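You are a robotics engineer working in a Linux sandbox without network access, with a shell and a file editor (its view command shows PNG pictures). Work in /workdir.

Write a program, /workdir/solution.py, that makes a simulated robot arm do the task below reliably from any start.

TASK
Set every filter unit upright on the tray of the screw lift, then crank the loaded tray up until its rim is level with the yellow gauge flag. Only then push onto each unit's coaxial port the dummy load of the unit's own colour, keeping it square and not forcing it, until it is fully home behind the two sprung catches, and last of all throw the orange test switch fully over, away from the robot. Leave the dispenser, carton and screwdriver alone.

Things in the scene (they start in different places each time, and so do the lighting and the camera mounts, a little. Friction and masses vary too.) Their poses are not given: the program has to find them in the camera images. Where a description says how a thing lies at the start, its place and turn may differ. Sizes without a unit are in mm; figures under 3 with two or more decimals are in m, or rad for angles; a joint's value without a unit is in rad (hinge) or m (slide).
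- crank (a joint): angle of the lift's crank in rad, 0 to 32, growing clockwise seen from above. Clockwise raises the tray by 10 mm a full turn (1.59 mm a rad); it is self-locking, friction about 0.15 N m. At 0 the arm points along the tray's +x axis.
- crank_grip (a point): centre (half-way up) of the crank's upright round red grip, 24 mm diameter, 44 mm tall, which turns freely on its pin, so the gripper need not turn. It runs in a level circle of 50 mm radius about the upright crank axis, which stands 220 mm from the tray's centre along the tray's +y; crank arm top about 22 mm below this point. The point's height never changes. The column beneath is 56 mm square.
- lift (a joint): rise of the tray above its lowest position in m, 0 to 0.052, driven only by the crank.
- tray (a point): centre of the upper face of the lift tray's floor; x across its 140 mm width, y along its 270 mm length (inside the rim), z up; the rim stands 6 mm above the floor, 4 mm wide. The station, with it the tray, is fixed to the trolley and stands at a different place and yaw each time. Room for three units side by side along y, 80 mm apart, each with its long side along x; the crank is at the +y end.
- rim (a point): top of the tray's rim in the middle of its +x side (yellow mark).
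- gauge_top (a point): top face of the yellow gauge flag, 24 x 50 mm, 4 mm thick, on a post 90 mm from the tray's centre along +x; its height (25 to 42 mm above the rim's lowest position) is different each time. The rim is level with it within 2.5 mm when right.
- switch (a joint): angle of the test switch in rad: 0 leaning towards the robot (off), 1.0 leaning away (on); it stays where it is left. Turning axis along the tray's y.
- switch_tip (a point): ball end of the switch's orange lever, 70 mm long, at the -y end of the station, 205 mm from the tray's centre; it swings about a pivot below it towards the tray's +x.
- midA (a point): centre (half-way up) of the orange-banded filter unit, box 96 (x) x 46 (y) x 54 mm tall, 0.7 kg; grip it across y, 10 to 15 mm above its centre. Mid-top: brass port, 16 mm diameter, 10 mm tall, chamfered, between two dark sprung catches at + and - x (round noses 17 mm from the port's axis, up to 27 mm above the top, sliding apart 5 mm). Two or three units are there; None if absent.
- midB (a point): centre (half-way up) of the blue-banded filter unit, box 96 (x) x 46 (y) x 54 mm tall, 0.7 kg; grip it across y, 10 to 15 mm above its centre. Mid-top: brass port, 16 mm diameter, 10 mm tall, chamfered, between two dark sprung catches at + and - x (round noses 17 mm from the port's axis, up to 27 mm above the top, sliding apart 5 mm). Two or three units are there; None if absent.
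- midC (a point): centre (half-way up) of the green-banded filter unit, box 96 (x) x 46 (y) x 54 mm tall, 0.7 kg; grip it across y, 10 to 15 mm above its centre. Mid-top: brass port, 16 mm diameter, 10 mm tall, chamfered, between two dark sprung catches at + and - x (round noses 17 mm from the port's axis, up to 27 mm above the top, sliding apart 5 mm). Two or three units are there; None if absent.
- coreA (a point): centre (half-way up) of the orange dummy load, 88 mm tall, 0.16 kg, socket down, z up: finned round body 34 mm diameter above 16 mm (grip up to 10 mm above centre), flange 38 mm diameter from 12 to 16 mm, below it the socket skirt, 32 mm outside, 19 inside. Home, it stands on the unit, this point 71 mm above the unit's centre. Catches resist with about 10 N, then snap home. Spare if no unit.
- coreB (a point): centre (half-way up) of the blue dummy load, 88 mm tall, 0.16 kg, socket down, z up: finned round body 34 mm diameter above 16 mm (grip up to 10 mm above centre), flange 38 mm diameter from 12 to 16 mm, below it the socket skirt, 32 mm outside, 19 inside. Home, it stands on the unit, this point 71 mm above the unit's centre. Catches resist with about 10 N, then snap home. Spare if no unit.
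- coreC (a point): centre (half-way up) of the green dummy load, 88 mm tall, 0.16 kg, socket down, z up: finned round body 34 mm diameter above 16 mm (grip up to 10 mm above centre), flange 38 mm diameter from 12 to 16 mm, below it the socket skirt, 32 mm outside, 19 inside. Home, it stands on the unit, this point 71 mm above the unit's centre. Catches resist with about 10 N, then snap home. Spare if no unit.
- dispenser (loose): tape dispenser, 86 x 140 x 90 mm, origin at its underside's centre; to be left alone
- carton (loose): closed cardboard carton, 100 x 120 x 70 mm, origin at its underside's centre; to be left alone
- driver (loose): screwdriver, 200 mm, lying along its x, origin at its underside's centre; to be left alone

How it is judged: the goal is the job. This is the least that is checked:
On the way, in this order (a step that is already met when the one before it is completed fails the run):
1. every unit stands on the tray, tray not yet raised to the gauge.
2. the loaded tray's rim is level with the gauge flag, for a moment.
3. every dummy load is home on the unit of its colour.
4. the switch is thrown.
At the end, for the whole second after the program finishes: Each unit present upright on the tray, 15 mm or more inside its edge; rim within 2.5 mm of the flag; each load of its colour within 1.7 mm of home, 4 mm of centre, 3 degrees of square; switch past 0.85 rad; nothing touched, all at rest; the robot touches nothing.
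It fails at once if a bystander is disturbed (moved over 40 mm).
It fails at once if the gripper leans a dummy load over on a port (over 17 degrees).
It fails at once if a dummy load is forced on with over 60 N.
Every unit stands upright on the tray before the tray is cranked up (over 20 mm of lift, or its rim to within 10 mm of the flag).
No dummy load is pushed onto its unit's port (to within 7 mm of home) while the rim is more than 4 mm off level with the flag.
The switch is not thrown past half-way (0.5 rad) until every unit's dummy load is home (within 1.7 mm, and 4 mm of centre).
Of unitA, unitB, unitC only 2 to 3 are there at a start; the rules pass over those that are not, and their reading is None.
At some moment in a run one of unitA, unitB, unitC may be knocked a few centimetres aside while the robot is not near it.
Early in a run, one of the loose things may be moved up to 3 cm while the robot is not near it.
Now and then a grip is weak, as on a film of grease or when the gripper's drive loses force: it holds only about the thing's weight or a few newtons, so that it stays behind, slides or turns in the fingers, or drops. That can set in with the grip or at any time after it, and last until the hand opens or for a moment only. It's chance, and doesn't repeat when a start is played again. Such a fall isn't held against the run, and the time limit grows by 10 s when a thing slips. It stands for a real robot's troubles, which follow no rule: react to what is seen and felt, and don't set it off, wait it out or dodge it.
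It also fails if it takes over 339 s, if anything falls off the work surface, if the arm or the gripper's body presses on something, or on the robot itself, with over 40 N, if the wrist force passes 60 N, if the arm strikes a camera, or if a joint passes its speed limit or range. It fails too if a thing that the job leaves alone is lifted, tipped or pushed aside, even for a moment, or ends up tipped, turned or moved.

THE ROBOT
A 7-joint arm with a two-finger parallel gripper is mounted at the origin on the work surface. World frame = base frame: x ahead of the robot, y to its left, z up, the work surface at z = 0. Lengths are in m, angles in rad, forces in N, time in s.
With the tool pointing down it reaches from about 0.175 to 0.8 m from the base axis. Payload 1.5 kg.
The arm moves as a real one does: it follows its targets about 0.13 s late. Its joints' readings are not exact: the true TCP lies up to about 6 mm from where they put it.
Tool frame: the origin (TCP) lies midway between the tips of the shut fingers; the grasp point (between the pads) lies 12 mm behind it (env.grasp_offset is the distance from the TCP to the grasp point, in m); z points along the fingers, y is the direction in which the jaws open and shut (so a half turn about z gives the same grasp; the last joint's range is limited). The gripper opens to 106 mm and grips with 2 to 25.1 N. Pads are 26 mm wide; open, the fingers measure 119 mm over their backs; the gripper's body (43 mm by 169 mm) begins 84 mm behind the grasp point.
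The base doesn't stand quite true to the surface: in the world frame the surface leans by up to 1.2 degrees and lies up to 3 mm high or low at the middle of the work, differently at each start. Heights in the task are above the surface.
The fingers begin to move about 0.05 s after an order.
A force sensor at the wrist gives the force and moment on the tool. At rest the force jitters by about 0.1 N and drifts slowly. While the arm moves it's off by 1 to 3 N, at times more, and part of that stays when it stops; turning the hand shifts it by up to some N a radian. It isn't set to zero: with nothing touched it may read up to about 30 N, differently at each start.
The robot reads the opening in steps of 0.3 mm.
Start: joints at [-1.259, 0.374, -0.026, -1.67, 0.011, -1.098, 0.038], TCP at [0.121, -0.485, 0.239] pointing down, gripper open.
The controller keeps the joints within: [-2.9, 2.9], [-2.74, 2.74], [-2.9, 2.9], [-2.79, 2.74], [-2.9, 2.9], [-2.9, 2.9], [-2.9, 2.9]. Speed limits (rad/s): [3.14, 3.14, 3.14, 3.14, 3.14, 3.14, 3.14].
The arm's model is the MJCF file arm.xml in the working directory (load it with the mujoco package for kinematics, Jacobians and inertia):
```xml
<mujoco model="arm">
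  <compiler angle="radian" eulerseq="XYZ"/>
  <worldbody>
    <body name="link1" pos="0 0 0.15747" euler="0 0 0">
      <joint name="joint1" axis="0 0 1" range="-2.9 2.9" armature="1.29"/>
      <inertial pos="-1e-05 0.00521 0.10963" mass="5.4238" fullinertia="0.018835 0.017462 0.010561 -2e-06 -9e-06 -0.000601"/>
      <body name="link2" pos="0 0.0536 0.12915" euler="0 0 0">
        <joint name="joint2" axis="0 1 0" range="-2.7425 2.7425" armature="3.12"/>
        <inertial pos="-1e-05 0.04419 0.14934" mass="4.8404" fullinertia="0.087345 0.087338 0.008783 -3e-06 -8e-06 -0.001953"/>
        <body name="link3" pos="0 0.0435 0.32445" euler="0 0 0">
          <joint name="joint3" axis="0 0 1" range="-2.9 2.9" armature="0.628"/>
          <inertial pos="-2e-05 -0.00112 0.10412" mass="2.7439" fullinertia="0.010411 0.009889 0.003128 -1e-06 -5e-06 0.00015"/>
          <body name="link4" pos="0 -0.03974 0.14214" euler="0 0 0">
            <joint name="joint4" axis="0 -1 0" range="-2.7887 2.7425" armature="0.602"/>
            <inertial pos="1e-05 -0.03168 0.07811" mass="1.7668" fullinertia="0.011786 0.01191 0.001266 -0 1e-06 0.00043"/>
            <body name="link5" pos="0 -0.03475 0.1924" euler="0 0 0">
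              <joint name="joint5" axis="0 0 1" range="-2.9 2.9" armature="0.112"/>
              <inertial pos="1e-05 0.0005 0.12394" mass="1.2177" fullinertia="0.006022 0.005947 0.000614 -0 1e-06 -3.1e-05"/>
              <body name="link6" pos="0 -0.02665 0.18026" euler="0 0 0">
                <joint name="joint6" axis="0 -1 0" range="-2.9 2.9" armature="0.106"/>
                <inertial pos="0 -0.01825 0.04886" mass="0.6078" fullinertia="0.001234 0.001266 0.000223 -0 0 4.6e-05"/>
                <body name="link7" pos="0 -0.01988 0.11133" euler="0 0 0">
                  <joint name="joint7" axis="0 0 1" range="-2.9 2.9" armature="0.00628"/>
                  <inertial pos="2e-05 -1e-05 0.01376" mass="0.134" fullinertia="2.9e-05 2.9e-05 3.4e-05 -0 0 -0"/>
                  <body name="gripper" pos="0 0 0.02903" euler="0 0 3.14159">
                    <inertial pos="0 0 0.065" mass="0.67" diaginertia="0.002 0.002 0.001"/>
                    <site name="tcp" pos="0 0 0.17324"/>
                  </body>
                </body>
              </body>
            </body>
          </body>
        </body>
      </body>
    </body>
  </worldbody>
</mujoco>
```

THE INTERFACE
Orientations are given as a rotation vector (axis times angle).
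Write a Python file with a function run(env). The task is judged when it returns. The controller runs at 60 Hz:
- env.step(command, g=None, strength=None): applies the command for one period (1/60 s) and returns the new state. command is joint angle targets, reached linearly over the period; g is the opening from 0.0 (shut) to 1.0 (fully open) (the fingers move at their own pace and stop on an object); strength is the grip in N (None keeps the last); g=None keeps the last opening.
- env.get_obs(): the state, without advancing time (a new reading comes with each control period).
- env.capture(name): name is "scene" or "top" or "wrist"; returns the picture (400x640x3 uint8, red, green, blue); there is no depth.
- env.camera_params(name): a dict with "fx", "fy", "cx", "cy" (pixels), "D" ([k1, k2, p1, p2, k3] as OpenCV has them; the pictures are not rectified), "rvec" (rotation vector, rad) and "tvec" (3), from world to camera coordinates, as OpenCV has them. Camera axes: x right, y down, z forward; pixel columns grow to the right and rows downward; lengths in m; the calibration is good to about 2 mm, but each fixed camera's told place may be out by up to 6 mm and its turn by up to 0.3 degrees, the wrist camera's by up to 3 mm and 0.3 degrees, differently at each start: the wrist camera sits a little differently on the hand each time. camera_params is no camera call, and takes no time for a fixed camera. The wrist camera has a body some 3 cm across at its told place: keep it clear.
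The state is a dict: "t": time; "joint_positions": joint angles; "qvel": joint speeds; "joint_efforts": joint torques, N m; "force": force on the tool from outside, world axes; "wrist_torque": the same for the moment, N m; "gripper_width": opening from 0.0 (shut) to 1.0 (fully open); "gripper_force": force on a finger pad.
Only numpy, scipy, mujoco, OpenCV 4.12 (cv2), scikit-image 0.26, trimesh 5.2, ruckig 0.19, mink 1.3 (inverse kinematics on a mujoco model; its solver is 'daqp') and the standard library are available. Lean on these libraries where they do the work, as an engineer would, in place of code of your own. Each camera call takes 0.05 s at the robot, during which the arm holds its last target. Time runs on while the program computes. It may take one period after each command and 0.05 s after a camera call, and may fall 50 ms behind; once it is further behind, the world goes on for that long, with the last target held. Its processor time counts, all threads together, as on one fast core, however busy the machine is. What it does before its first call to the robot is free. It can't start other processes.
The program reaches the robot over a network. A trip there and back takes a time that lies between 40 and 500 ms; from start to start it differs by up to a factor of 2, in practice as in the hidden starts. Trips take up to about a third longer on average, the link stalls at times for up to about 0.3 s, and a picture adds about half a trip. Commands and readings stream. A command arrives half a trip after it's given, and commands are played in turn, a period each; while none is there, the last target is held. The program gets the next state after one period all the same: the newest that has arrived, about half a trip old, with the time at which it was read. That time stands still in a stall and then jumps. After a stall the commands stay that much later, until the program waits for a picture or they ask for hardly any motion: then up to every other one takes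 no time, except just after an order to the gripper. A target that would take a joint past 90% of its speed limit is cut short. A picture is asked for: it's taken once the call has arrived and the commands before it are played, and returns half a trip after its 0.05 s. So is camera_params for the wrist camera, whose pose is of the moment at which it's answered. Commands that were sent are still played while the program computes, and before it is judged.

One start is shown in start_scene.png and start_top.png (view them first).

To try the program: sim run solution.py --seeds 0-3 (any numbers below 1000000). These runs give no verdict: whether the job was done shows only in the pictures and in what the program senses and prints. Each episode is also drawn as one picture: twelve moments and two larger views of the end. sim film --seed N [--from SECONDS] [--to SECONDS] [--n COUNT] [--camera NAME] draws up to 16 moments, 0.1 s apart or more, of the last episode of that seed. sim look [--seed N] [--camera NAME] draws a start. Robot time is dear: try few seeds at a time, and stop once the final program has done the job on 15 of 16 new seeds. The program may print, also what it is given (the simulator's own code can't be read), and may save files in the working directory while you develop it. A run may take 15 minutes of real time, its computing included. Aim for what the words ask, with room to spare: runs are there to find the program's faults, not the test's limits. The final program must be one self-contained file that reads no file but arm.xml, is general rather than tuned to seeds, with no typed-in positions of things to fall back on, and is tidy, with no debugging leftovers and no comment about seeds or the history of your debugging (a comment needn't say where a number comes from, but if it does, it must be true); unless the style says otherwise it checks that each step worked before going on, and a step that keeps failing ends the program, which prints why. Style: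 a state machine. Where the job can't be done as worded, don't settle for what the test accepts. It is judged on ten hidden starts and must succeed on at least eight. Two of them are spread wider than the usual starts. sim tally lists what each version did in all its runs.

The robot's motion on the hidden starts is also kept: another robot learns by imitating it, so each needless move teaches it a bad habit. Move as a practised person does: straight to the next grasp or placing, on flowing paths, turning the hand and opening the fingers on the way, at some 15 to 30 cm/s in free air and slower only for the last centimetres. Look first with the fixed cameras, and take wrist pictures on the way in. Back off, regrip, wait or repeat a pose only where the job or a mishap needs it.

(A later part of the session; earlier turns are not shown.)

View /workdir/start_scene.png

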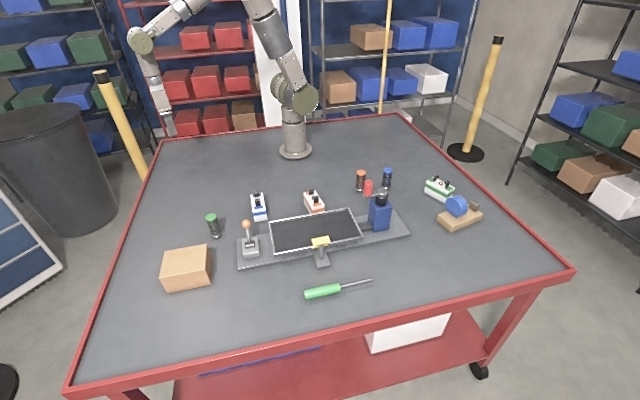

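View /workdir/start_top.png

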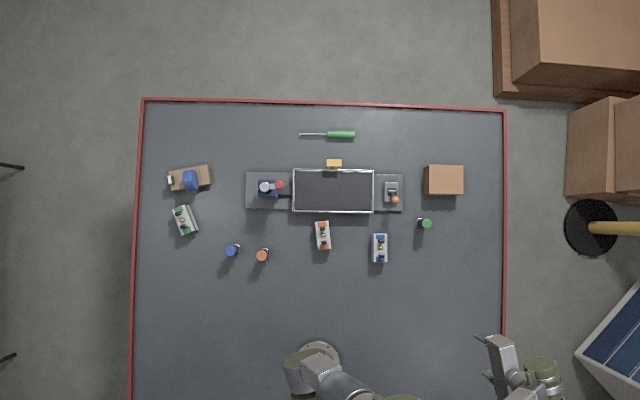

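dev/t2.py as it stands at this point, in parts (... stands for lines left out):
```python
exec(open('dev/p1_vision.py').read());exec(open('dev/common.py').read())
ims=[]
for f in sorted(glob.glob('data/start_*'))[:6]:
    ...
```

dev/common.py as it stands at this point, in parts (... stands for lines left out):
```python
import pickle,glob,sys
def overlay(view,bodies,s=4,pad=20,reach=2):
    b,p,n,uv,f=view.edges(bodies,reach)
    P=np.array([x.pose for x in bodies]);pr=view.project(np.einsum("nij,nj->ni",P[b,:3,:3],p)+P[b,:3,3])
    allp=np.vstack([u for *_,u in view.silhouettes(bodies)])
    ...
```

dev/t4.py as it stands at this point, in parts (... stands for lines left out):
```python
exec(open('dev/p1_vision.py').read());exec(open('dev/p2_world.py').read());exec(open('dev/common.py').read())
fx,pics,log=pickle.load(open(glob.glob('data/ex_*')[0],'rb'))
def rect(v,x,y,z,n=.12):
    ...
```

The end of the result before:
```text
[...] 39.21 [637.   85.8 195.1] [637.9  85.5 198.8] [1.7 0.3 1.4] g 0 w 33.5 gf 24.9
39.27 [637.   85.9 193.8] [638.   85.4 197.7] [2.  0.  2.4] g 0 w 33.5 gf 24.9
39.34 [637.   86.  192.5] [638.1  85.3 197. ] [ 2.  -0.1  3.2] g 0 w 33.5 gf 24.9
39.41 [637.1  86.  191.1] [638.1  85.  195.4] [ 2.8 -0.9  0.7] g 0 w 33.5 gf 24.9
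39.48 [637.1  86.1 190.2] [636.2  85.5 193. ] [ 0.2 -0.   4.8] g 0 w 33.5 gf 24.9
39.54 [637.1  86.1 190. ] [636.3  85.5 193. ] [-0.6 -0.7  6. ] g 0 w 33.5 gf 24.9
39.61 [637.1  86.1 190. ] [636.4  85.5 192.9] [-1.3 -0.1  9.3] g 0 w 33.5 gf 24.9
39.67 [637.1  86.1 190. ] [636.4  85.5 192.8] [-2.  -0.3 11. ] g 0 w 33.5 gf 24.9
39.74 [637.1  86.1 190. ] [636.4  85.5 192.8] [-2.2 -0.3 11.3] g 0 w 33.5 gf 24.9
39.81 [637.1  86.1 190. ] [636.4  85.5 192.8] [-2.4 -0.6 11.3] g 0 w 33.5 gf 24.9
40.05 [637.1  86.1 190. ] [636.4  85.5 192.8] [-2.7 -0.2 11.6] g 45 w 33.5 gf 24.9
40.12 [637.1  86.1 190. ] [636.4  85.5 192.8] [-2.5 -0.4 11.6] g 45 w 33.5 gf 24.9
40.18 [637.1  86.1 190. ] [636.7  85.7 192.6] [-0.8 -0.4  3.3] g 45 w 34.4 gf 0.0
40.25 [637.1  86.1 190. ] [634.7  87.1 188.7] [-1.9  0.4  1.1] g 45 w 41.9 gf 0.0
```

```bash
cd /workdir; python - <<'E'
s=open('dev/p1_vision.py').read()
a=s.index("    def edges(self")
s=s[:a]+'''    def edges(self, bodies, reach):
        """Sample the picture across the bodies' visible outlines, `reach` pixels to either side."""
        layers = np.zeros((400, 640), np.uint8)
        looks, sharp, rows = [SURFACE], [True], []
        for layer, (number, part, local, uv) in enumerate(self.silhouettes([*bodies, *self.cover]), 1):
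            cv2.fillConvexPoly(layers, np.int32(16 * uv), layer, cv2.LINE_8, 4)
            looks.append(part.rgb)
            sharp.append(part.sharp and number < len(bodies))
            if sharp[-1]:
                side = np.roll(uv, -1, 0) - uv
                length = np.linalg.norm(side, axis=1) + 1e-9
                ends = np.cumsum(length)
                s = np.linspace(0, ends[-1], int(np.clip(ends[-1] / 2, 12, 160)), endpoint=False)
                i = np.searchsorted(ends, s, "right")
                share = (1 - (ends[i] - s) / length[i])[:, None]
                point = local[i] + share * (np.roll(local, -1, 0) - local)[i]
                rows.append(np.c_[np.full(len(s), number), np.full(len(s), layer), point,
                                  self.project(moved(bodies[number].pose, point)),
                                  side[i][:, ::-1] * (1, -1) / length[i, None]])
        rows = np.vstack(rows)
        rows = rows[np.all((rows[:, 5:7] > 3) & (rows[:, 5:7] < (636, 396)), axis=1)]
        layer, pixel, normal = rows[:, 1].astype(int), rows[:, 5:7], rows[:, 7:]
        inside, outside = (layers[tuple(np.rint(pixel + k * normal).astype(int).T[::-1])] for k in (-1, 1.6))

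        # Each edge is looked for in colour if the two sides differ in colour, else in brightness.
        looks = np.array(looks, np.float32) @ OPPONENT.T
        contrast = looks[layer] - looks[outside]
        coloured = np.linalg.norm(contrast[:, 1:], axis=1) > 15
        contrast *= np.where(coloured[:, None], (0, 1, 1), (1, 0, 0))
        strength = np.linalg.norm(contrast, axis=1)
        keep = (inside <= layer) & (outside < layer) & np.array(sharp)[outside] & (strength > 15)
        if keep.sum() < 10:
            return None
        rows, pixel, normal = rows[keep], pixel[keep], normal[keep]
        offsets = np.arange(-reach - 1, reach + 1.1, 0.5)
        grid = (pixel[:, None] + offsets[:, None] * normal[:, None]).astype(np.float32)
        profile = cv2.remap(self.image, grid, None, cv2.INTER_LINEAR, borderMode=cv2.BORDER_REPLICATE)
        profile = np.einsum("nkc,nc->nk", profile, contrast[keep] / strength[keep, None] ** 2)
        drop = profile[:, :-4] + profile[:, 1:-3] - profile[:, 3:-1] - profile[:, 4:]
        return Edges(self, rows[:, 0].astype(int), rows[:, 2:5], pixel, normal, offsets[2:-2], drop)


class Edges(namedtuple("Edges", "view body point pixel normal offsets drop")):
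    """Outline points, and how sharply the picture changes as expected at offsets along their normals."""

    def shifts(self, bodies):
        """How far the points move along their normals when the bodies take other poses."""
        poses = np.array([body.pose for body in bodies])[self.body]
        points = np.einsum("nij,nj->ni", poses[:, :3, :3], self.point) + poses[:, :3, 3]
        return np.sum((self.view.project(points) - self.pixel) * self.normal, axis=1)

    def peaks(self):
        """The offset of the best edge near each point, and whether it is one."""
        k = 1 + np.argmax((self.drop * np.exp(-0.5 * (self.offsets / self.offsets[-1]) ** 2))[:, 1:-1], axis=1)
        before, peak, after = (self.drop[np.arange(len(k)), k + j] for j in (-1, 0, 1))
        fraction = 0.25 * (after - before) / np.maximum(2 * peak - before - after, 1e-6)
        return self.offsets[k] + np.clip(fraction, -0.5, 0.5), peak > 0.2

    def best_guess(self, jacobian, prior):
        """Cross-entropy search for the x that lays most of the outline on edges."""
        random = np.random.default_rng(0)
        mean, cov = np.zeros(len(prior)), np.eye(len(prior))
        for blur in (5, 4, 3, 2, 1.5, 1):
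            evidence = cv2.GaussianBlur(np.clip(self.drop[::2], 0, 1.2), (31, 1), blur)
            evidence[:, [0, -1]] = 0
            x = mean + random.standard_normal((500, len(prior))) @ np.linalg.cholesky(cov).T
            k = np.rint(2 * ((x * prior) @ jacobian[::2].T - self.offsets[0])).astype(int)
            score = evidence[np.arange(len(evidence)), k.clip(0, len(self.offsets) - 1)].mean(1)
            elite = x[np.argsort(0.003 * np.sum(x ** 2, axis=1) - score)[:40]]
            mean, cov = elite.mean(0), 1.3 * np.cov(elite.T) + 1e-8 * np.eye(len(prior))
        return elite[0] * prior


def fit(view, model, prior, search=0):
    """Find the x at which the outlines of the bodies model(x) lie on a picture's edges.

    x = 0 is the first guess and `prior` its standard deviations; it may be `search` pixels out.
    The result's support is the share of the outline that was found where the fit puts it.
    """
    prior = np.asarray(prior, float)
    stiffness, x = np.diag(prior ** -2), np.zeros(len(prior))
    for stage, reach in enumerate((search, 3, 2, 2)):
        if not reach:
            continue
        edges = view.edges(model(x), reach)
        if edges is None:
            return Fit(x, np.diag(prior ** 2), 0.0)
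        jacobian = np.array([edges.shifts(model(x + 1e-5 * e)) / 1e-5 for e in np.eye(len(x))]).T
        if stage == 0:
            x = edges.best_guess(jacobian, prior)
            continue
        miss, found = edges.peaks()
        for scale in (reach / 2, reach / 2.5, reach / 3):
            weighted = jacobian.T * (found / (1 + (miss / scale) ** 2) ** 2)
            information = weighted @ jacobian + stiffness
            step = np.linalg.solve(information, weighted @ miss - stiffness @ x)
            x, miss = x + step, miss - jacobian @ step
    return Fit(x, np.linalg.inv(information), np.mean(found & (np.abs(miss) < 1)))
'''
open('dev/p1_vision.py','w').write(s)
s=open('dev/common.py').read()
a=s.index("    b,p,n,uv,f=");b=s.index("    allp=")
s=s[:a]+'''    e=view.edges(bodies,reach);pr=uv=f=[]
    if e: o,f=e.peaks();pr=e.pixel;uv=pr+o[:,None]*e.normal
'''+s[b:]
open('dev/common.py','w').write(s)
E
cat > dev/z.py <<'E'
exec(open('dev/p1_vision.py').read());exec(open('dev/common.py').read())
LOG=pickle.load(open('data/run_06684124.pkl','rb'))
W=[r for n,a,r in LOG if n=='capture' and a==('wrist',)]
print(len(W))
sheet([cv2.resize(W[i][y:y+h,x:x+w],None,fx=640/h,fy=640/h,interpolation=cv2.INTER_CUBIC) for i,x,y,w,h in[(8,280,160,130,150),(9,270,170,170,220),(10,270,170,170,220),(12,270,170,170,220),(14,280,160,130,150),(4,320,20,300,320)]],'a',600,640,3)
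E
python dev/z.py
```

View /workdir/pics/a.png

```text
15
```

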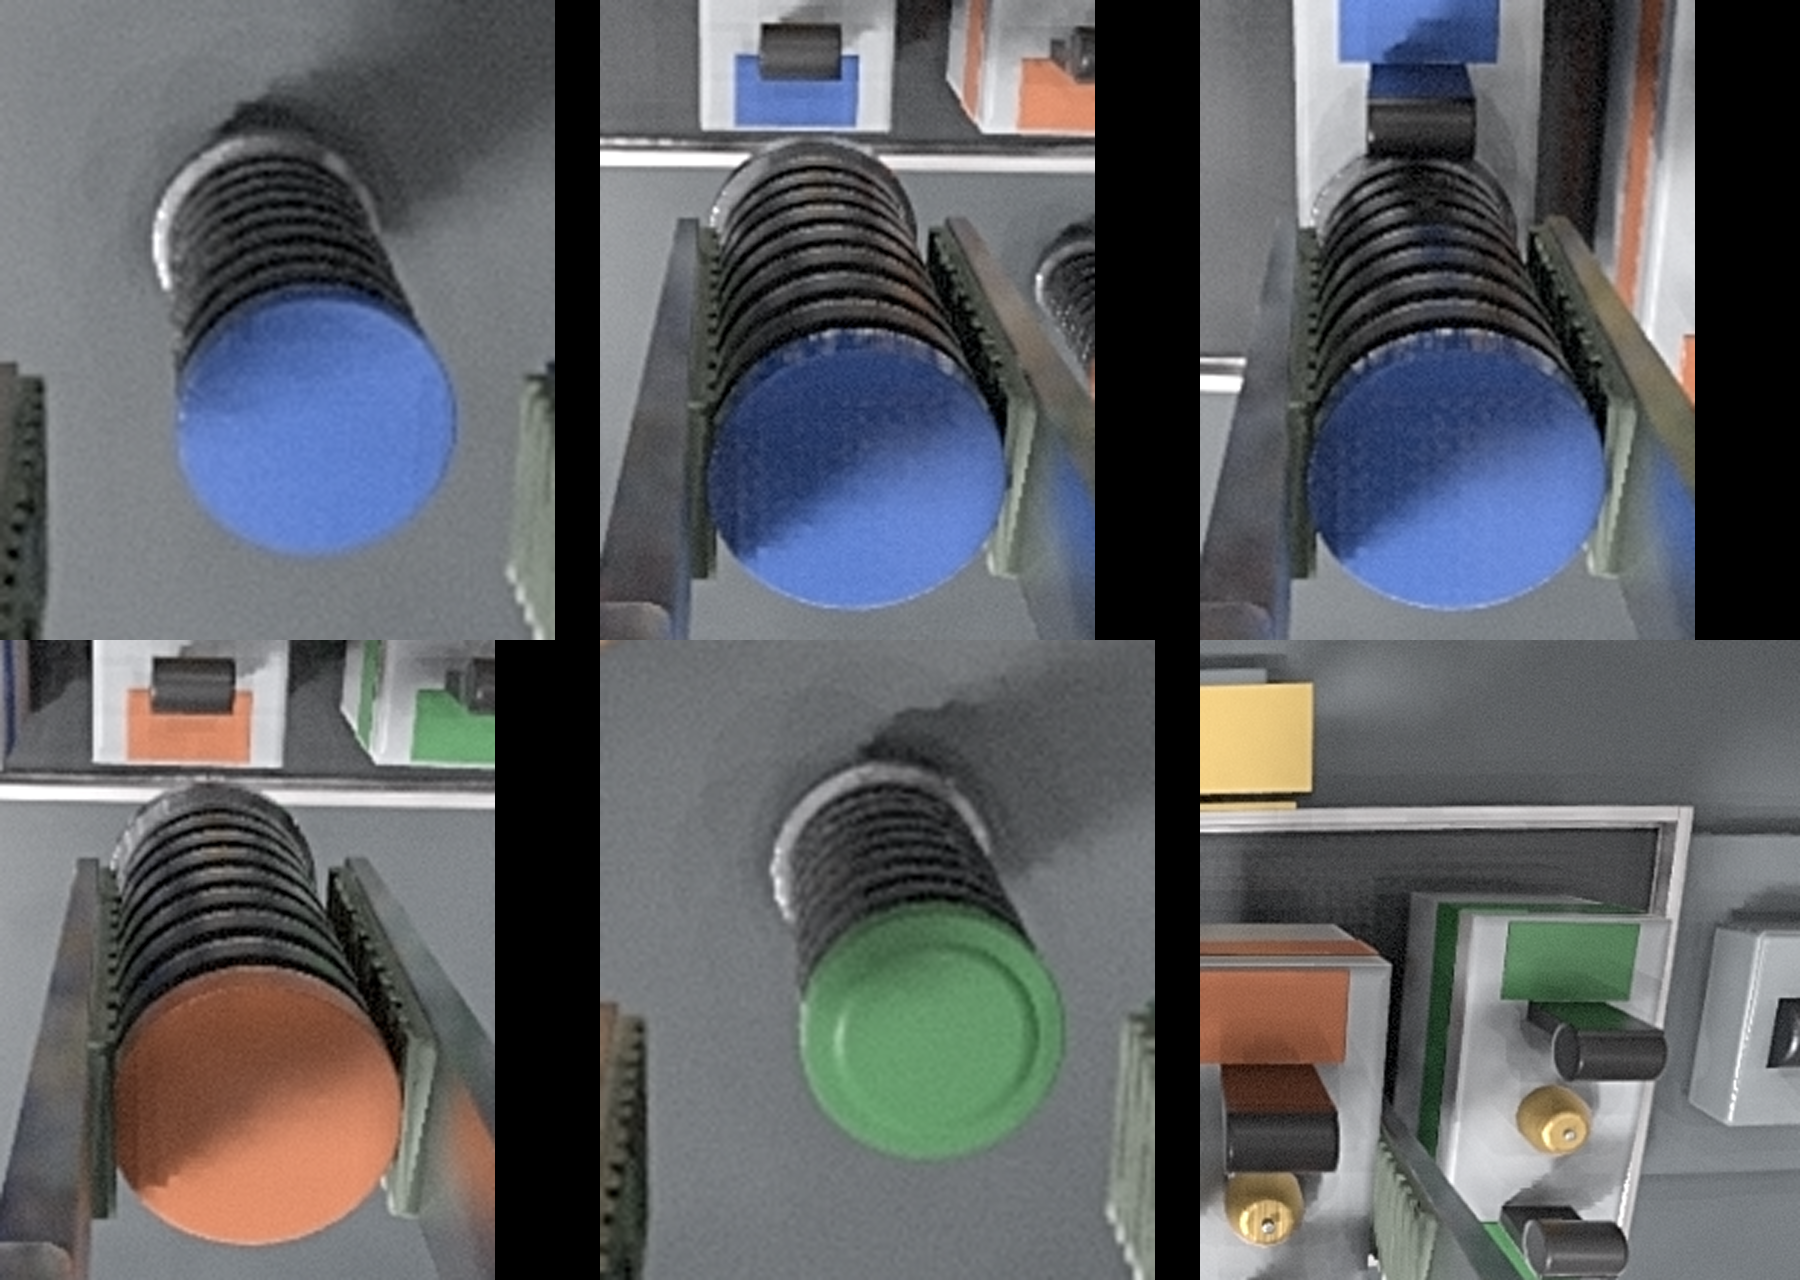

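```bash
cd /workdir; python - <<'E'
s=open('dev/p1_vision.py').read()
s=s.replace("Part(drum(18.7, -32, -28), (150, 150, 152))","Part(drum(18.7, -32, -28), SURFACE)")
s=s.replace('''(min_area, spread=0.5)''','')
open('dev/p1_vision.py','w').write(s)

s=open('dev/p2_world.py').read()
a=s.index("    def measure(self, views");b=s.index("class Station")
s=s[:a]+'''    def measure(self, view, pose, shift, tilt):
        """Refine a pose that is known to within `shift` and `tilt`. Returns it and its support."""
        turn = 0.05 if self.symmetry or abs(pose[2, 2]) < 0.9 else 1e-4
        result = fit(view, lambda x: [self.body(nudged(pose, x))], [shift] * 3 + [tilt, tilt, turn], 12)
        return nudged(pose, result.x), result.support


'''+s[b:]
s=s.replace("fit([top], station.bodies, [0.01, 0.01, 1e-4, 1e-4, 1e-4, 0.05, 0.003, 0.2], (3, 2, 2))","fit(top, station.bodies, [0.005, 0.005, 1e-4, 1e-4, 1e-4, 0.03, 1e-4, 0.1])")
a=s.index("    def sight_gap");b=s.index("    def turn_to")
s=s[:a]+'''    def measure_tray(self, view):
        """Refine the tray's pose from a wrist picture, and add what it shows of the gap to the readings."""
        prior = [self.place_doubt] * 3 + [self.tilt_doubt] * 2 + [3 * self.place_doubt, 6 * MM]
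        result = fit(view, self.tray_bodies, prior, 24)
        doubt = np.sqrt(np.diag(result.cov))
        note('tray', result.support, hand_pose(nudged(self.tray, result.x), 0) * 1e3, (self.gap + result.x[6]) * 1e3, doubt[3:] * 1e3, view=(view, self.tray_bodies(result.x)))
        if result.support < 0.7:
            return False
        self.tray = nudged(self.tray, result.x)
        self.place_doubt, self.tilt_doubt = 2 * MM, max(doubt[3:5].max(), 0.003)
        if doubt[6] < 1.5 * MM:
            self.readings.append((self.lift + self.gap + result.x[6], np.hypot(doubt[6], 0.3 * MM) ** -2))
            lifts, weights = np.transpose(self.readings)
            self.level_lift = np.average(lifts, weights=weights)
        return True

'''+s[b:]
s=s.replace('''        self.gap = 30 * MM              # the flag's top above the rim
''','''        self.level_lift = 34 * MM       # the lift at which the rim is level with the flag
        self.readings = []              # (level_lift, weight) from each wrist picture of the flag
''').replace("        self.gap_doubt, self.tilt_doubt = 8 * MM, 0.012\n","""        self.place_doubt, self.tilt_doubt = 6 * MM, 0.012

    @property
    def gap(self):
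        \"\"\"The flag's top above the rim.\"\"\"
        return self.level_lift - self.lift
""").replace("self.angle, self.lift, self.gap = angle, self.lift + rise, self.gap - rise","self.angle, self.lift = angle, self.lift + rise")
s=s.replace("def search(self, view, thing, spots, reach, rests):","def search(self, view, thing, spots, reach, rests, height=0.0):").replace("of a thing resting within reach of one of the spots.","of a thing resting within reach of one of the spots, `height` above the floor.").replace("frame(z=np.abs(rest[2, :3]) @ thing.half)","frame(z=height + np.abs(rest[2, :3]) @ thing.half)")
s=s.replace('''        """The frame of the level, tray or surface, that lies below a point."""
        on_tray = np.all(np.abs(moved(np.linalg.inv(self.tray), point)[:2]) < TRAY_HALF)
        level = self.tray if on_tray else self.base
''','''        """The frame of the level, tray or surface, that lies below a point."""
        level = self.tray if self.over_tray(point) else self.base
''').replace('''    def floor(self''','''    def over_tray(self, point):
        return bool(np.all(np.abs(moved(np.linalg.inv(self.tray), point)[:2]) < TRAY_HALF))

    def edge_margin(self, unit):
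        """How far the whole of a unit's foot is inside the tray's edge."""
        corners = moved(self.local(unit.pose), box(-48, 48, -23, 23, -27, -27))
        return np.min(TRAY_HALF - np.abs(corners[:, :2]))

    def floor(self''')
open('dev/p2_world.py','w').write(s)

s=open('dev/p3_arm.py').read()
s=s.replace("result = fit([view], lambda x: [Body(pad_parts(self.width), frame(*x))], [2 * MM] * 3, (8, 5, 3, 3))","result = fit(view, lambda x: [Body(pad_parts(self.width), frame(*x))], [2 * MM] * 3, 12)\n        note('pads', result.x * 1e3, result.support)")
a=s.index("    def press(");b=s.index("    def close(")
s=s[:a]+'''    def press(self, path, direction, limit, zone):
        """Follow a path until something resists along `direction`, and rest against it.

        It stops at `limit` newtons within `zone` of the path's end, and at a bump before that.
        Returns the greatest resistance felt.
        """
        rest, most = self.force, 0.0
        for pose in np.vstack([path, np.tile(path[-1], (20, 1))]):
            self.step(pose)
            here = self.hand[:3, 3]
            resistance = (rest - self.force) @ direction
            most = max(most, resistance)
            if (resistance > (limit if (path[-1, :3] - here) @ direction < zone else BUMP)
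                    or np.linalg.norm(self.force - rest) > 1.5 * BUMP):
                break
        self.step(self.pose + np.r_[direction * min((here - self.pose[:3]) @ direction, 0), 0, 0, 0])
        return most

'''+s[b:]
a=s.index("    def release(");b=s.index("    def look(")
s=s[:a]+'''    def release(self, play=6 * MM, meanwhile=None):
        """Open by `play` on either side, and wait until the fingers have let go."""
        start = self.width
        self.opening = min(start + 2 * play, FULL_OPENING)
        self.hold(1)
        if meanwhile:
            meanwhile()
        for _ in range(60):
            if self.width > (start + self.opening) / 2:
                break
            self.hold(1)

'''+s[b:]
s=s.replace("YAW_RANGE =","BUMP = 18.0                         # newtons\nYAW_RANGE =")
s=s.replace('''def route(start, goal, points, obstacles):
    """The quickest of a family of arched paths that keeps clear of the obstacles."""''','''def route(start, goal, points, obstacles, steep=False):
    """The quickest of a family of arched paths that keeps clear of the obstacles; `steep` ones lift off first."""''')
s=s.replace("    options = [(0, [stroke(change)], [])]\n","    options = [] if steep else [(0, [stroke(change)], [])]\n    eagerness = [(0.55, 1), (0.55, 0.55), (0.25, 0.25)] + ([] if steep else [(1, 1), (1, 0.55)])\n").replace("product(crossings, ((1, 1), (0.55, 1), (1, 0.55), (0.55, 0.55), (0.25, 0.25)))","product(crossings, eagerness)")
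s=s.replace("            overlaps = [min(lead * len(up), len(across)), min(lag * len(down), len(across))]\n","            overlaps = [max(lead * len(up), len(up) - 24 if lead > 0.5 else 0), min(lag * len(down), len(across))]\n")
s=s.replace("            cost = (len(up) + len(across) + len(down) - sum(overlaps)) * DT + 6 * extra","            cost = max(len(up) + len(across) + len(down) - sum(overlaps), len(up)) * DT + 6 * extra")
s=s.replace("    return best[1]\n","    note('route', best[0] * 1e3, len(best[1]), best[1][:, 2].max()) if best[0] > 1.5 * MM else 0\n    return best[1]\n")
open('dev/p3_arm.py','w').write(s)

s=open('dev/p4_job.py').read()
a=s.index("    def survey(self)");b=s.index("    def choose(self)")
survey=s[a:b].replace("        station.gap = station.sight_gap(scene)[0]\n","").replace("if score > 0.55:","if score > 0.45:").replace("station.gap, station.angle","station.angle")
new='''

# ---------------------------------------------------------------------------------- the job

UNIT_GRIP, LOAD_GRIP, CRANK_GRIP = 12.5 * MM, 5 * MM, 2 * MM    # grasp point above the thing's centre
GRIP_FORCE = 25.0
FINGER_PLAY = 9 * MM            # between each pad and a thing that is about to be gripped
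EDGE_MARGIN = 16 * MM
LEVEL_TOLERANCE = 1.6 * MM
HOME_TOLERANCE = 2.5 * MM       # a load that the catches have not taken stands much higher
# Places along the tray, set towards its -y end so that the hand's body clears the crank's grip.
SLOTS = {2: (-0.055, 0.030), 3: (-0.086, -0.014, 0.058)}
TRIES = 5
DOWN = np.array([0.0, 0.0, -1.0])

Grasp = namedtuple("Grasp", "pose width opening clearance")


class Job:
    """The state machine. Each state is a method that returns the next one, or None at the end."""

    def __init__(self, env):
        self.arm = Arm(env)
        self.station = None
        self.units, self.loads, self.bystanders = {}, {}, []
        self.slots = {}
        self.thing = None           # the thing being dealt with
        self.in_hand = None         # its pose in the hand's frame while it is held
        self.held_width = 0.0
        self.thrown = False
        self.tries = {}

    def run(self):
        state = self.survey
        while state:
            state = state()

    # ---- bookkeeping

    def attempt(self, step):
        self.tries[step] = self.tries.get(step, 0) + 1
        if self.tries[step] > TRIES:
            raise Failure(f"could not {step} in {TRIES} tries")

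    @property
    def things(self):
        return [*self.units.values(), *self.loads.values(), *self.bystanders]

    def obstacles(self, without=None):
        """Everything in the way; the first three are the surface, the station's plate and the tray."""
        surface = block(self.station.base, 2, 2, 0)._replace(
            top=self.station.floor(np.r_[0.8 * self.arm.pose[:2], 0])[2, 3] % TRAY_HEIGHT * 0)
        return [surface] + self.station.obstacles() + [t.obstacle() for t in self.things if t is not without]

    def move_unit(self, unit, pose):
        """Record a unit's new pose, and that of the load on it."""
        unit.pose = pose
        if self.loads[unit.colour].done:
            self.loads[unit.colour].pose = pose @ frame(z=HOME_HEIGHT)

    def well_placed(self, unit):
        local = self.station.local(unit.pose)
        return local[2, 2] > np.cos(0.04) and self.station.edge_margin(unit) > EDGE_MARGIN

    # ---- moving

    def hull(self, width):
        held = None if self.in_hand is None else (self.thing, self.in_hand)
        return hull_points(width, self.arm.mount[:3, 3], held)

    def lost_hold(self):
        return self.in_hand is not None and self.arm.width < self.held_width - 5 * MM

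    def travel(self, goal, opening=None):
        """Move through free air, setting the fingers on the way. Returns False if the held thing is lost."""
        arm, holding = self.arm, self.in_hand is not None
        points = self.hull(arm.width if holding else arm.opening)
        path = route(arm.pose, goal, points, self.obstacles(self.thing if holding else None), steep=holding)
        return arm.play(path, self.lost_hold, opening)

    def hand_for(self, pose, near_yaw):
        """The hand pose that brings the held thing to a pose."""
        return hand_pose(pose @ np.linalg.inv(self.in_hand), near_yaw)

    def lower_to(self, goal):
        """Set the held thing down. Returns whether it met its support where that was expected."""
        felt = self.arm.press(ease_in(self.arm.pose, raised(goal, -5 * MM), 9 * MM, 0.02), DOWN, 3.5, 10 * MM)
        note('lowered', felt, (self.arm.hand[:3, 3] - goal[:3]) * 1e3)
        return self.arm.pose[2] - goal[2] < 5 * MM

    def let_go(self):
        self.thing.pose = self.arm.hand @ self.in_hand
        self.in_hand = None
        self.arm.release(min(6 * MM, self.room_to_open()), meanwhile=self.track_from_above)

    def room_to_open(self):
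        room = clearances(self.arm.pose, self.hull(self.arm.width), self.obstacles(self.thing)[3:]).min()
        return max(room - 2 * MM, 3 * MM)

    def plan_grasp(self, thing):
        """The grasp that needs least turning among those with room for the hand."""
        onward, now = yaw_of(self.station.tray), self.arm.pose[3]
        bearing = np.arctan2(thing.position[1], thing.position[0])
        if not thing.upright:
            # The jaws close along the axis about which it has to be turned, with the hand leaning half that turn.
            centre = frame(*raised(np.r_[thing.position, 0, 0, 0], 5 * MM)[:3], fall_direction(thing))
            width = 2 * (np.abs(thing.pose[:3, :3].T @ centre[:3, 1]) @ thing.half if thing.symmetry else 17 * MM)
            lean = min(np.arccos(thing.pose[2, 2]), np.pi / 2) / 2
            turns = [(yaw, np.cos(yaw) * (lean + more), abs(more)) for yaw in (0, np.pi)
                     for more in (0, -0.25, 0.25, -0.5, -lean)]
        elif thing.kind == "unit":
            centre, width = thing.pose @ frame(z=UNIT_GRIP), 46 * MM
            turns = [(yaw, pitch, -pitch) for yaw in (0, np.pi) for pitch in (0, -0.18, -0.35, -0.65)]
        else:
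            centre, width = thing.pose @ frame(z=LOAD_GRIP, yaw=onward - yaw_of(thing.pose)), 34 * MM
            turns = [(yaw, 0, 0) for yaw in np.arange(24) * np.pi / 12]
        poses = np.array([hand_pose(centre @ frame(yaw=yaw, pitch=pitch), bearing) for yaw, pitch, _ in turns])
        effort = (np.array(turns)[:, 2] + 0.1 * np.abs(poses[:, 3] - onward) + 0.1 * np.abs(poses[:, 3] - now)
                  + 10 * (np.abs(poses[:, 3] - bearing) > YAW_RANGE))
        others, options = self.obstacles(thing)[3:], []
        for play in (FINGER_PLAY, 4 * MM):
            opening = min(width + 2 * play, FULL_OPENING)
            room = clearances(poses, self.hull(opening), others).min(axis=1)
            cost = (effort + 0.5 * (play < FINGER_PLAY)
                    + 40 * np.maximum(15 * MM - room, 0) + 300 * np.maximum(4 * MM - room, 0))
            options += [(c, Grasp(pose, width, opening, r)) for c, pose, r in zip(cost, poses, room)]
        return min(options, key=lambda option: option[0])[1]

    # ---- looking

    def track_from_above(self):
        """Follow up things on the surface that have been moved since they were last seen."""
        top = self.arm.look("top")
        for thing in self.things:
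            if thing is not self.thing and not thing.done:
                score, shift = top.match([thing.body()], 0.05, 0)
                if score > 0.6 and np.linalg.norm(shift) > 0.014:
                    note('moved', thing, score, shift * 1e3)
                    thing.pose = nudged(thing.pose, [*shift, 0, 0, 0])

    def tray_undisturbed(self):
        """Check with the oblique camera that the units are where they were put; mark those that are not."""
        scene = self.arm.look("scene")
        offset = scene.match(self.station.tray_bodies(np.zeros(7)) + [u.body() for u in self.units.values()],
                             0.015, 0)[1]
        for unit in self.units.values():
            load = self.loads[unit.colour]
            bodies = [t.body(nudged(t.pose, [*offset, 0, 0, 0])) for t in (unit, load) if t.done]
            score, shift = scene.match(bodies, 0.05, 0)
            note('scene', unit, score, shift * 1e3, offset * 1e3)
            if score < 0.4 or np.linalg.norm(shift) > 0.011:
                unit.done = False
        return all(unit.done for unit in self.units.values())

    def find_near(self, view, thing, reach):
        """Measure a thing in a wrist picture, lying as it did and within reach of where it was."""
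        floor = self.station.floor(thing.position)
        rest = frame(yaw=yaw_of(thing.pose)) if thing.upright else nudged(thing.pose, [*-thing.position, 0, 0, 0])
        height = 0 if thing.upright else thing.position[2] - floor[2, 3] - np.abs(rest[2, :3]) @ thing.half
        for turns in ([np.eye(4)], thing.rests(False)[1:]):
            if turns:
                score, pose = self.station.search(view, thing, [thing.position], reach,
                                                  [turn @ rest for turn in turns], height)
                if score > 0.45 and self.confirm(view, thing, pose):
                    return True
        return False

    def confirm(self, view, thing, pose):
        """Adopt a rough pose, refined, if the picture bears it out."""
        standing = pose[2, 2] > 0.99
        for shift, tilt in ((4 * MM, self.station.tilt_doubt if standing else 0.03), (8 * MM, 0.12)):
            refined, support = thing.measure(view, pose, shift, tilt)
            note('confirm', thing, support, (refined[:3, 3] - thing.position) * 1e3, hand_pose(self.station.local(refined), 0) * 1e3, view=(view, [thing.body(refined)]))
            if support > (0.6 if standing else 0.45):
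                if thing.kind == "unit":
                    self.move_unit(thing, refined)
                thing.pose = refined
                return True
        return False

    def find_anywhere(self, view, thing):
        """The best (score, pose) of a thing, in any position of rest, at a patch of its colour."""
        station, best = self.station, (0.0, None)
        alike = [t for t in self.things if t is not thing and (t.colour == thing.colour or t.colour == "tan")]
        hidden = [cv2.convexHull(np.float32(uv)) for *_, uv in
                  view.silhouettes([t.body() for t in alike] + station.bodies()[1:] + view.cover)]
        for spot in view.blobs(thing.rgb, 0.04, 0.5e-4):
            pixel = view.project(spot)
            if np.hypot(*spot[:2]) > 0.9 or any(cv2.pointPolygonTest(h, pixel, True) > -3 for h in hidden):
                continue
            levels = [(0.0, 0.0)] + [(station.tray[2, 3], h) for h in (0.0, 0.05)]
            for level, height in levels:
                spot = view.on_level(pixel, level + height + 0.04)
                if level and not station.over_tray(spot):
                    continue
                for fallen in (False, True):
                    found = station.search(view, thing, [spot], 0.06, thing.rests(fallen), height)
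                    best = max(best, found, key=lambda f: f[0])
        note('anywhere', thing, best[0], best[1] is not None and hand_pose(best[1], 0), view=best[1] is not None and (view, [thing.body(best[1])]))
        return best

    def measure_held(self, view):
        """Measure how the thing sits between the pads, where it can only slide and swing. Returns whether seen."""
        hand, thing = self.arm.hand, self.thing

        def refine(guess, slide, swing):
            def sitting(x):
                return frame(x[0], x[1], x[2], x[4], x[3], x[5]) @ guess

            result = fit(view, lambda x: [thing.body(hand @ sitting(x))],
                         [slide, 0.5 * MM, slide, swing, 0.005, 0.005], 12)
            return result.support, sitting(result.x)

        support, pose = refine(self.in_hand, 1.5 * MM, 0.008)
        if support < 0.65:
            guesses = [frame(z=slide, pitch=swing) @ self.in_hand for slide in np.arange(-0.048, 0.025, 0.006)
                       for swing in (0, -0.15, 0.15, -0.3, 0.3, -0.5, 0.5, -0.75, 0.75)]
            matches = [(*view.match([thing.body(hand @ g)], 0.008, 1.5 * MM), g) for g in guesses]
            for _, shift, guess in sorted(matches, key=lambda m: -m[0])[:4]:
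                other = refine(frame(x=shift @ hand[:3, 0]) @ guess, 3 * MM, 0.06)
                if other[0] > support + 0.05:
                    support, pose = other
        note('held', support, hand_pose(pose, 0) * 1e3, view=(view, [thing.body(hand @ pose)]))
        if support > 0.45:
            self.in_hand = pose
        view.cover.append(thing.body(hand @ self.in_hand))
        return support > 0.45

    # ---- states

'''+survey+'''    def choose(self):
        """Decide what is next."""
        waiting = [unit for unit in self.units.values() if not unit.done]
        if not waiting:
            if abs(self.station.gap) > LEVEL_TOLERANCE:
                return self.crank
            waiting = [self.loads[c] for c in self.units if not self.loads[c].done]
        if not waiting:
            return self.finish if self.thrown else self.throw_switch
        self.thing = min(waiting, key=lambda t: np.linalg.norm(t.position - self.arm.pose[:3])
                         + (self.plan_grasp(t).clearance < 4 * MM))
        return self.pick

    def pick(self):
        """Go to the thing, measure it on the way in, and grip it."""
        thing, arm, station = self.thing, self.arm, self.station
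        self.attempt(f"pick up {thing}")
        grasp = self.plan_grasp(thing)
        over = raised(grasp.pose, 0.075 if thing.upright else 0.1)
        if not thing.upright:
            over[4:] = 0
        self.travel(self.cleared(over, grasp.opening), grasp.opening)
        view = arm.look("wrist")
        view.cover += [t.body() for t in self.loads.values() if t.done]
        if not self.find_near(view, thing, 0.06):
            return self.search
        if thing.kind == "unit" and self.well_placed(thing):
            thing.done = True
            return self.choose
        grasp = self.plan_grasp(thing)
        note('grasp', grasp.pose, grasp.clearance)
        arm.opening = grasp.opening
        path = route(arm.pose, grasp.pose, self.hull(grasp.opening), self.obstacles()[3:] if thing.upright else self.obstacles(thing)[3:])
        rest = arm.force
        if not arm.play(path, lambda: np.linalg.norm(arm.force - rest) > BUMP):
            return self.pick
        arm.hold(4)
        self.held_width = arm.close(GRIP_FORCE)
        note('width', self.held_width * 1e3, arm.state["gripper_force"])
        if abs(self.held_width - grasp.width) > 5 * MM:
            arm.release((grasp.opening - self.held_width) / 2)
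            return self.pick
        self.in_hand = np.linalg.inv(arm.hand) @ thing.pose
        self.in_hand[1, 3] = 0
        if not thing.upright:
            return self.stand_up
        if thing.kind == "load":
            return self.offer_load
        flat_on_tray = station.local(thing.pose)[2, 2] > np.cos(0.04) and station.edge_margin(thing) > -MM
        return self.slide_unit if flat_on_tray else self.set_unit

    def cleared(self, pose, opening):
        """The pose, raised as far as is needed for the hand to stand free."""
        poses = np.array([raised(pose, dz) for dz in np.arange(0, 0.15, 0.01)])
        held = None if self.in_hand is None else self.thing
        free = clearances(poses, self.hull(opening), self.obstacles(held)).min(axis=1) > 8 * MM
        return poses[np.argmax(free)]

    def free_slot(self, unit):
        """The hand pose that puts the held unit in its slot, or as near it as the others allow; and the room there."""
        station, wanted = self.station, self.slots[unit.colour]
        turn = np.pi * (self.in_hand[0, 0] < 0)
        places = np.r_[wanted, np.arange(-0.09, 0.091, 0.004)]
        poses = np.array([self.hand_for(station.tray @ frame(0, y, UNIT_HALF[2], turn), 0) for y in places])
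        others = [o for o in self.obstacles(unit)[3:] if not np.allclose(o[:2], unit.position[:2], atol=0.01)]
        room = clearances(poses, self.hull(self.held_width + 6 * MM), others).min(axis=1)
        best = np.argmin(np.abs(places - wanted) + 20 * np.maximum(6 * MM - room, 0))
        return poses[best], room[best]

    def set_unit(self):
        """Carry the unit over its slot, measure the tray and the unit in the hand, and set it down."""
        arm, station, unit = self.arm, self.station, self.thing
        self.attempt(f"set {unit} on the tray")
        if not self.travel(self.cleared(raised(self.free_slot(unit)[0], 0.04), self.held_width)):
            return self.search
        view = arm.look("wrist")
        if self.lost_hold():
            return self.search
        self.measure_held(view)
        others = [u for u in self.units.values() if u.done]
        view.cover[:0] = [u.body() for u in others]
        if not station.measure_tray(view) and not station.readings:
            return self.put_aside
        goal, room = self.free_slot(unit)
        if room < 0:
            return self.put_aside
        if np.linalg.norm((goal - arm.pose)[:2]) > 0.015 and not self.travel(raised(goal, 0.03)):
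            return self.search
        landed = self.lower_to(goal)
        if self.lost_hold():
            return self.search
        if not landed:
            self.tray_blocked()
            return self.put_aside
        self.let_go()
        unit.done = self.well_placed(unit)
        note('placed', hand_pose(station.local(unit.pose), 0) * 1e3)
        return self.choose

    def tray_blocked(self):
        """Something is in the way on the tray: have the units there looked at again."""
        for unit in self.units.values():
            unit.done = False

    def slide_unit(self):
        """Slide a unit that has been knocked back into its slot, without lifting it off the tray."""
        arm, unit = self.arm, self.thing
        goal = self.free_slot(unit)[0]
        goal[3] = arm.pose[3] + wrap(goal[3] - arm.pose[3], np.pi)
        rest = arm.force
        arm.play(blend(arm.pose, [stroke(goal - arm.pose, 0.06)], []),
                 lambda: np.linalg.norm(arm.force - rest) > BUMP)
        arm.hold(10)
        self.move_unit(unit, arm.hand @ self.in_hand)
        self.let_go()
        return self.pick

    def stand_up(self):
        """Turn a fallen thing towards upright and set it on the surface, to be picked up afresh."""
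        thing = self.thing
        tilt = np.arccos(thing.pose[2, 2])
        towards = frame(yaw=fall_direction(thing))
        self.set_aside(towards @ frame(pitch=-tilt if tilt < 2.2 else np.pi / 2 - tilt) @ towards.T @ thing.pose)
        return self.search if self.in_hand is not None else self.pick

    def put_aside(self):
        """Stand the held thing on the surface, so that something else can be seen to first."""
        self.set_aside(frame(yaw=yaw_of(self.arm.hand @ self.in_hand)))
        return self.search if self.in_hand is not None else self.choose

    def set_aside(self, orientation):
        """Set the held thing down in an orientation at the nearest free place. It stays in_hand if it is lost."""
        arm, thing, station = self.arm, self.thing, self.station
        turn = nudged(orientation, [*-orientation[:3, 3], 0, 0, 0])
        spots = [arm.pose[:3] + (dx, dy, 0) for dx, dy in product(np.arange(-0.3, 0.1, 0.03), np.arange(-0.15, 0.16, 0.03))]
        spots = [p for p in spots if 0.38 < np.hypot(*p[:2]) < 0.68 and not station.over_tray(p)]
        if not spots:
            raise Failure(f"there is nowhere to put {thing} down")
        height = np.abs(turn[2, :3]) @ thing.half
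        poses = np.array([self.hand_for(frame(*station.floor(p)[:3, 3]) @ frame(z=height) @ turn, arm.pose[3]) for p in spots])
        room = clearances(poses, self.hull(self.held_width + 12 * MM), self.obstacles(thing)[1:]).min(axis=1)
        goal = poses[np.argmin(np.linalg.norm((poses - arm.pose)[:, :2], axis=1) + 10 * np.maximum(0.035 - room, 0))]
        if self.travel(raised(goal, 0.03)):
            self.lower_to(goal)
            if not self.lost_hold():
                self.let_go()

    def search(self):
        """Find a thing that has slipped from the fingers or is not where it was."""
        arm, thing, station = self.arm, self.thing, self.station
        self.attempt(f"find {thing}")
        print(f"Looking for {thing}.")
        self.in_hand = None
        bearing = np.arctan2(arm.pose[1], arm.pose[0])
        over = np.r_[arm.pose[:2], max(arm.pose[2], 0.2 + station.floor(arm.pose[:3])[2, 3]), arm.pose[3], 0, 0]
        arm.play(blend(arm.pose, [stroke(self.cleared(over, FULL_OPENING) - arm.pose)], []), opening=FULL_OPENING)
        arm.hold(20)
        view = arm.look("wrist")
        score, pose = self.find_anywhere(view, thing)
        if score < 0.5 or not self.confirm(view, thing, pose):
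            # Swing the arm out of the overhead camera's way.
            aside = bearing - np.copysign(0.9, bearing)
            self.travel(np.array([0.3 * np.cos(aside), 0.3 * np.sin(aside), 0.28, aside, 0, 0]))
            arm.hold(10)
            score, pose = self.find_anywhere(arm.look("top"), thing)
            if score < 0.45:
                return self.search
            thing.pose = pose
        return self.pick

    def crank(self):
        """Measure the crank on the way in, grip it, and turn it until the gap is closed."""
        arm, station = self.arm, self.station
        self.attempt("crank the rim level with the flag")
        if not station.readings:
            return self.read_gauge
        hub = station.hub
        yaw = np.arctan2(hub[1, 3], hub[0, 3])
        pitch = -np.clip((np.hypot(*hub[:2, 3]) - 0.67) / 0.3, 0, 0.4)

        def grip(angle):
            return np.r_[(hub @ frame(yaw=-angle) @ frame(CRANK_RADIUS, 0, CRANK_GRIP))[:3, 3], yaw, pitch, 0]

        def bodies(x):
            return [Body(COLUMN, nudged(hub, x)), Body(CRANK, nudged(hub, x) @ frame(yaw=-angle - x[6]))]

        over = grip(station.angle)
        over[:2] = (over[:2] + hub[:2, 3]) / 2 - 0.02 * np.array([np.cos(yaw), np.sin(yaw)])
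        self.travel(raised(over, 0.06), 24 * MM + 2 * FINGER_PLAY)
        if not self.tray_undisturbed():
            return self.choose
        view = arm.look("wrist")
        matches = []
        for angle in station.angle + np.arange(-2.0, 0.7, 0.1):
            matches.append((*view.match(bodies(np.zeros(7)), 0.015, 2 * MM), angle))
        _, shift, angle = max(matches, key=lambda m: m[0])
        hub = nudged(hub, [*shift, 0, 0, 0])
        result = fit(view, bodies, [0.003, 0.003, 0.005, 0.001, 0.001, 0.005, 0.06], 14)
        note('crank', result.support, angle + result.x[6] - station.angle, (nudged(hub, result.x) - station.hub)[:3, 3] * 1e3, view=(view, bodies(result.x)))
        if result.support < 0.45:
            return self.crank
        hub = nudged(hub, result.x)
        self.turned_to(angle + result.x[6])
        self.travel(grip(station.angle))
        arm.hold(4)
        if abs(arm.close(GRIP_FORCE) - 24 * MM) < 3 * MM:
            turn = station.gap / LIFT_PER_RAD
            angles = station.angle + turn * ramp(turn * CRANK_RADIUS, 0.17, 0.4)
            path, rest, first = np.array([grip(a) for a in angles]), arm.force, arm.periods
            whole = arm.play(path, lambda: abs(arm.width - 24 * MM) > 5 * MM or np.linalg.norm(arm.force - rest) > 30)
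            played = len(path) if whole else max(arm.periods - first - 30, 1)
            note('cranked', whole, station.gap * 1e3)
            self.turned_to(angles[played - 1])
            arm.hold(8)
            if not whole:
                print("The crank slipped from the fingers.")
                arm.release((24 * MM - arm.width) / 2 + FINGER_PLAY)
                return self.crank
        arm.release((24 * MM - arm.width) / 2 + FINGER_PLAY, meanwhile=self.track_from_above)
        return self.choose

    def turned_to(self, angle):
        """Record the crank's new angle, and the rise of all that is on the tray."""
        rise = self.station.turn_to(angle) * self.station.tray[:3, 2]
        for unit in self.units.values():
            self.move_unit(unit, nudged(unit.pose, [*rise, 0, 0, 0]))

    def read_gauge(self):
        """Take a picture of rim and flag, if none taken on the way has shown the gap."""
        self.attempt("see the gauge flag")
        self.travel(hand_pose(self.station.tray @ frame(0.01, -0.06, 0.13), 0))
        view = self.arm.look("wrist")
        view.cover[:0] = [u.body() for u in self.units.values()]
        self.station.measure_tray(view)
        return self.choose if self.station.readings else self.read_gauge

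    def seat(self):
        """The hand pose at which the held load is home on its unit."""
        home = self.units[self.thing.colour].pose @ frame(z=HOME_HEIGHT)
        onward = yaw_of(self.station.tray)
        return self.hand_for(home @ frame(yaw=onward + yaw_of(self.in_hand) - yaw_of(home)), onward)

    def offer_load(self):
        """Carry the load to just short of its port; measure it, the unit and the gauge."""
        arm, station, load = self.arm, self.station, self.thing
        unit = self.units[load.colour]
        self.attempt(f"bring {load} to its port")
        if not self.travel(raised(self.seat(), 0.05) - np.r_[0.028 * station.tray[:3, 0], 0, 0, 0]):
            return self.search
        view = arm.look("wrist")
        if self.lost_hold():
            return self.search
        if not self.measure_held(view) or self.in_hand[2, 2] < np.cos(0.35):
            return self.put_aside
        seated = [t.body() for t in self.loads.values() if t.done]
        view.cover[:0] = seated
        if not self.find_near(view, unit, 0.06):
            unit.done = False
            return self.put_aside
        if not seated:
            view.cover[:0] = [u.body() for u in self.units.values()]
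            station.measure_tray(view)
            if abs(station.gap) > LEVEL_TOLERANCE:
                return self.put_aside
        if not self.well_placed(unit):
            unit.done = False
            return self.put_aside
        return self.push_load

    def push_load(self):
        """Lower the load between the catches, push it home, and check its height there."""
        arm, load = self.arm, self.thing
        unit = self.units[load.colour]
        self.attempt(f"push {load} home")
        goal, up = self.seat(), np.r_[unit.pose[:3, 2], 0, 0, 0]
        height = min((arm.pose - goal) @ up, 0.038)
        slow = min(height, 0.016)
        strokes = [stroke(goal + height * up - arm.pose), stroke((slow - height) * up, 0.07),
                   stroke(-(slow + 4 * MM) * up, 0.025)]
        felt = arm.press(blend(arm.pose, strokes, [12, 8]), -up[:3], 9.0, 5.5 * MM)
        view = arm.look("wrist")
        if self.lost_hold():
            return self.search
        before = self.in_hand
        self.measure_held(view)
        proud = (np.linalg.inv(unit.pose) @ arm.hand @ self.in_hand)[2, 3] - HOME_HEIGHT
        note('pushed', felt, (arm.hand[:3, 3] - goal[:3]) * 1e3, 'proud', proud * 1e3)
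        if proud < HOME_TOLERANCE:
            self.let_go()
            load.done = True
            self.move_unit(unit, unit.pose)
            return self.choose
        if (self.in_hand - before)[2, 3] > 2 * MM:
            print(f"The grip on {load} slipped.")
            return self.regrip_load
        return self.offer_load

    def regrip_load(self):
        """Take a fresh grip on a load that stands on its catches, opening too little for it to topple."""
        arm = self.arm
        pose = arm.hand @ self.in_hand
        arm.release(3 * MM)
        arm.play(blend(arm.pose, [stroke(raised(np.zeros(6), pose[2, 3] + LOAD_GRIP - arm.pose[2]))], []))
        arm.hold(8)
        arm.close(GRIP_FORCE)
        view = arm.look("wrist")
        if self.lost_hold():
            return self.search
        self.in_hand = np.linalg.inv(arm.hand) @ pose
        self.measure_held(view)
        return self.push_load if self.in_hand[2, 2] > np.cos(0.1) else self.offer_load

    def throw_switch(self):
        """Push the lever over with the back of the shut fingers, following its arc, and check its lean."""
        arm, pivot = self.arm, self.station.pivot
        self.attempt("throw the switch")
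        yaw = yaw_of(pivot) - np.pi / 2

        def behind(lean):
            """The hand pose at which a finger's back touches the ball."""
            point = frame(LEVER * np.sin(lean) - BALL_RADIUS - 4.5 * MM, 0, LEVER * np.cos(lean) + 3 * MM)
            return np.r_[(pivot @ point)[:3, 3], yaw, 0, 0]

        def lever(x, lean):
            return [Body(SWITCH_LEVER, nudged(pivot, [*x[:3], 0, 0, 0]) @ frame(pitch=lean + x[3]))]

        def sighted_lean(view):
            leans = np.linspace(-THROW, THROW, 11)
            return max((view.match(lever(np.zeros(4), a), 0.008, MM)[0], a) for a in leans)[1]

        back = -np.r_[pivot[:3, 0], 0, 0, 0]
        self.travel(raised(behind(-THROW), 0.045) + 0.02 * back, 0.0)
        if not self.tray_undisturbed():
            return self.choose
        view = arm.look("wrist")
        lean = -THROW if self.tries["throw the switch"] == 1 else sighted_lean(view)
        pivot = nudged(pivot, [*view.match(lever(np.zeros(4), lean), 0.015, MM)[1], 0, 0, 0])
        result = fit(view, lambda x: lever(x, lean), [0.003, 0.003, 0.003, 1e-4], 8)
        note('switch', result.support, (nudged(pivot, np.r_[result.x[:3], 0, 0, 0]) - self.station.pivot)[:3, 3] * 1e3, view=(view, lever(result.x, lean)))
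        if result.support < 0.5:
            return self.throw_switch
        pivot = nudged(pivot, [*result.x[:3], 0, 0, 0])
        first, last = -THROW - 0.15, THROW - 0.06
        arc = np.array([behind(a) for a in first + (last - first) * ramp(LEVER * (last - first), 0.1)])
        strokes = [stroke(arc[0] - arm.pose), arc - arc[0], stroke(behind(THROW + 0.12) - arc[-1], 0.025)]
        felt = arm.press(blend(arm.pose, strokes, [10, 8]), -back[:3], 8.0, 0.011)
        note('thrown', felt, (arm.hand[:3, 3] - behind(THROW)[:3]) * 1e3)
        arm.play(blend(arm.pose, [stroke(0.02 * back), stroke(raised(np.zeros(6), 0.05))], [24]))
        view = arm.look("wrist")
        lean = sighted_lean(view)
        result = fit(view, lambda x: lever(x, lean), [0.001, 0.001, 0.002, 0.08], 10)
        note('lever', result.support, lean + result.x[3], view=(view, lever(result.x, lean)))
        self.thrown = result.support > 0.5 and lean + result.x[3] > THROW - 0.08
        return self.choose

    def finish(self):
        """A last look at the tray."""
        if not self.tray_undisturbed():
            return self.choose
        print("Done.")
        return None


def fall_direction(thing):
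    """The bearing towards which a fallen thing's top points; along its length if it is upside down."""
    axis = thing.pose[:3, 2] if thing.pose[2, 2] > -0.8 else thing.pose[:3, 0]
    return np.arctan2(axis[1], axis[0])


def run(env):
    cv2.setNumThreads(1)
    try:
        Job(env).run()
    except Failure as failure:
        print(f"Stopped: {failure}.")
'''
new=new.replace('''        surface = block(self.station.base, 2, 2, 0)._replace(
            top=self.station.floor(np.r_[0.8 * self.arm.pose[:2], 0])[2, 3] % TRAY_HEIGHT * 0)
''','''        surface = block(self.station.base, 2, 2, 0)
''')
open('dev/p4_job.py','w').write(new)
s=open('dev/p3_arm.py').read()
s=s.replace("        self.pose = pose\n","        self.pose, self.periods = pose, self.periods + 1\n").replace("        self.pose = hand_pose(self.hand, 0.0)\n","        self.pose, self.periods = hand_pose(self.hand, 0.0), 0\n")
open('dev/p3_arm.py','w').write(s)
E
sh dev/build.sh; python dev/replay.py 06684124 | grep -v survey | head -30
```

```text
  0.0 pads [-1.29 -0.46  0.53] 0.660
  3.6 confirm the green unit 0.751 [-5.99 -8.66 -1.23] [-122.08 -465.89  -23.3     5.72    9.3    10.88]
  3.6 grasp [ 0.46 -0.41  0.04 -0.12  0.01  0.01] 0.06943096
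  5.0 width 45.889 24.982
  7.2 held 0.718 [ -0.31  -0.04 -13.79   3.77   1.63   3.62]
  7.2 tray 0.994 [ 632.43   29.93   53.57 -114.21   -3.77   10.75] 31.096 [1.66 2.39 0.75 0.55]
  7.9 lowered 4.306 [ 0.34  4.   -0.97]
end of log
```

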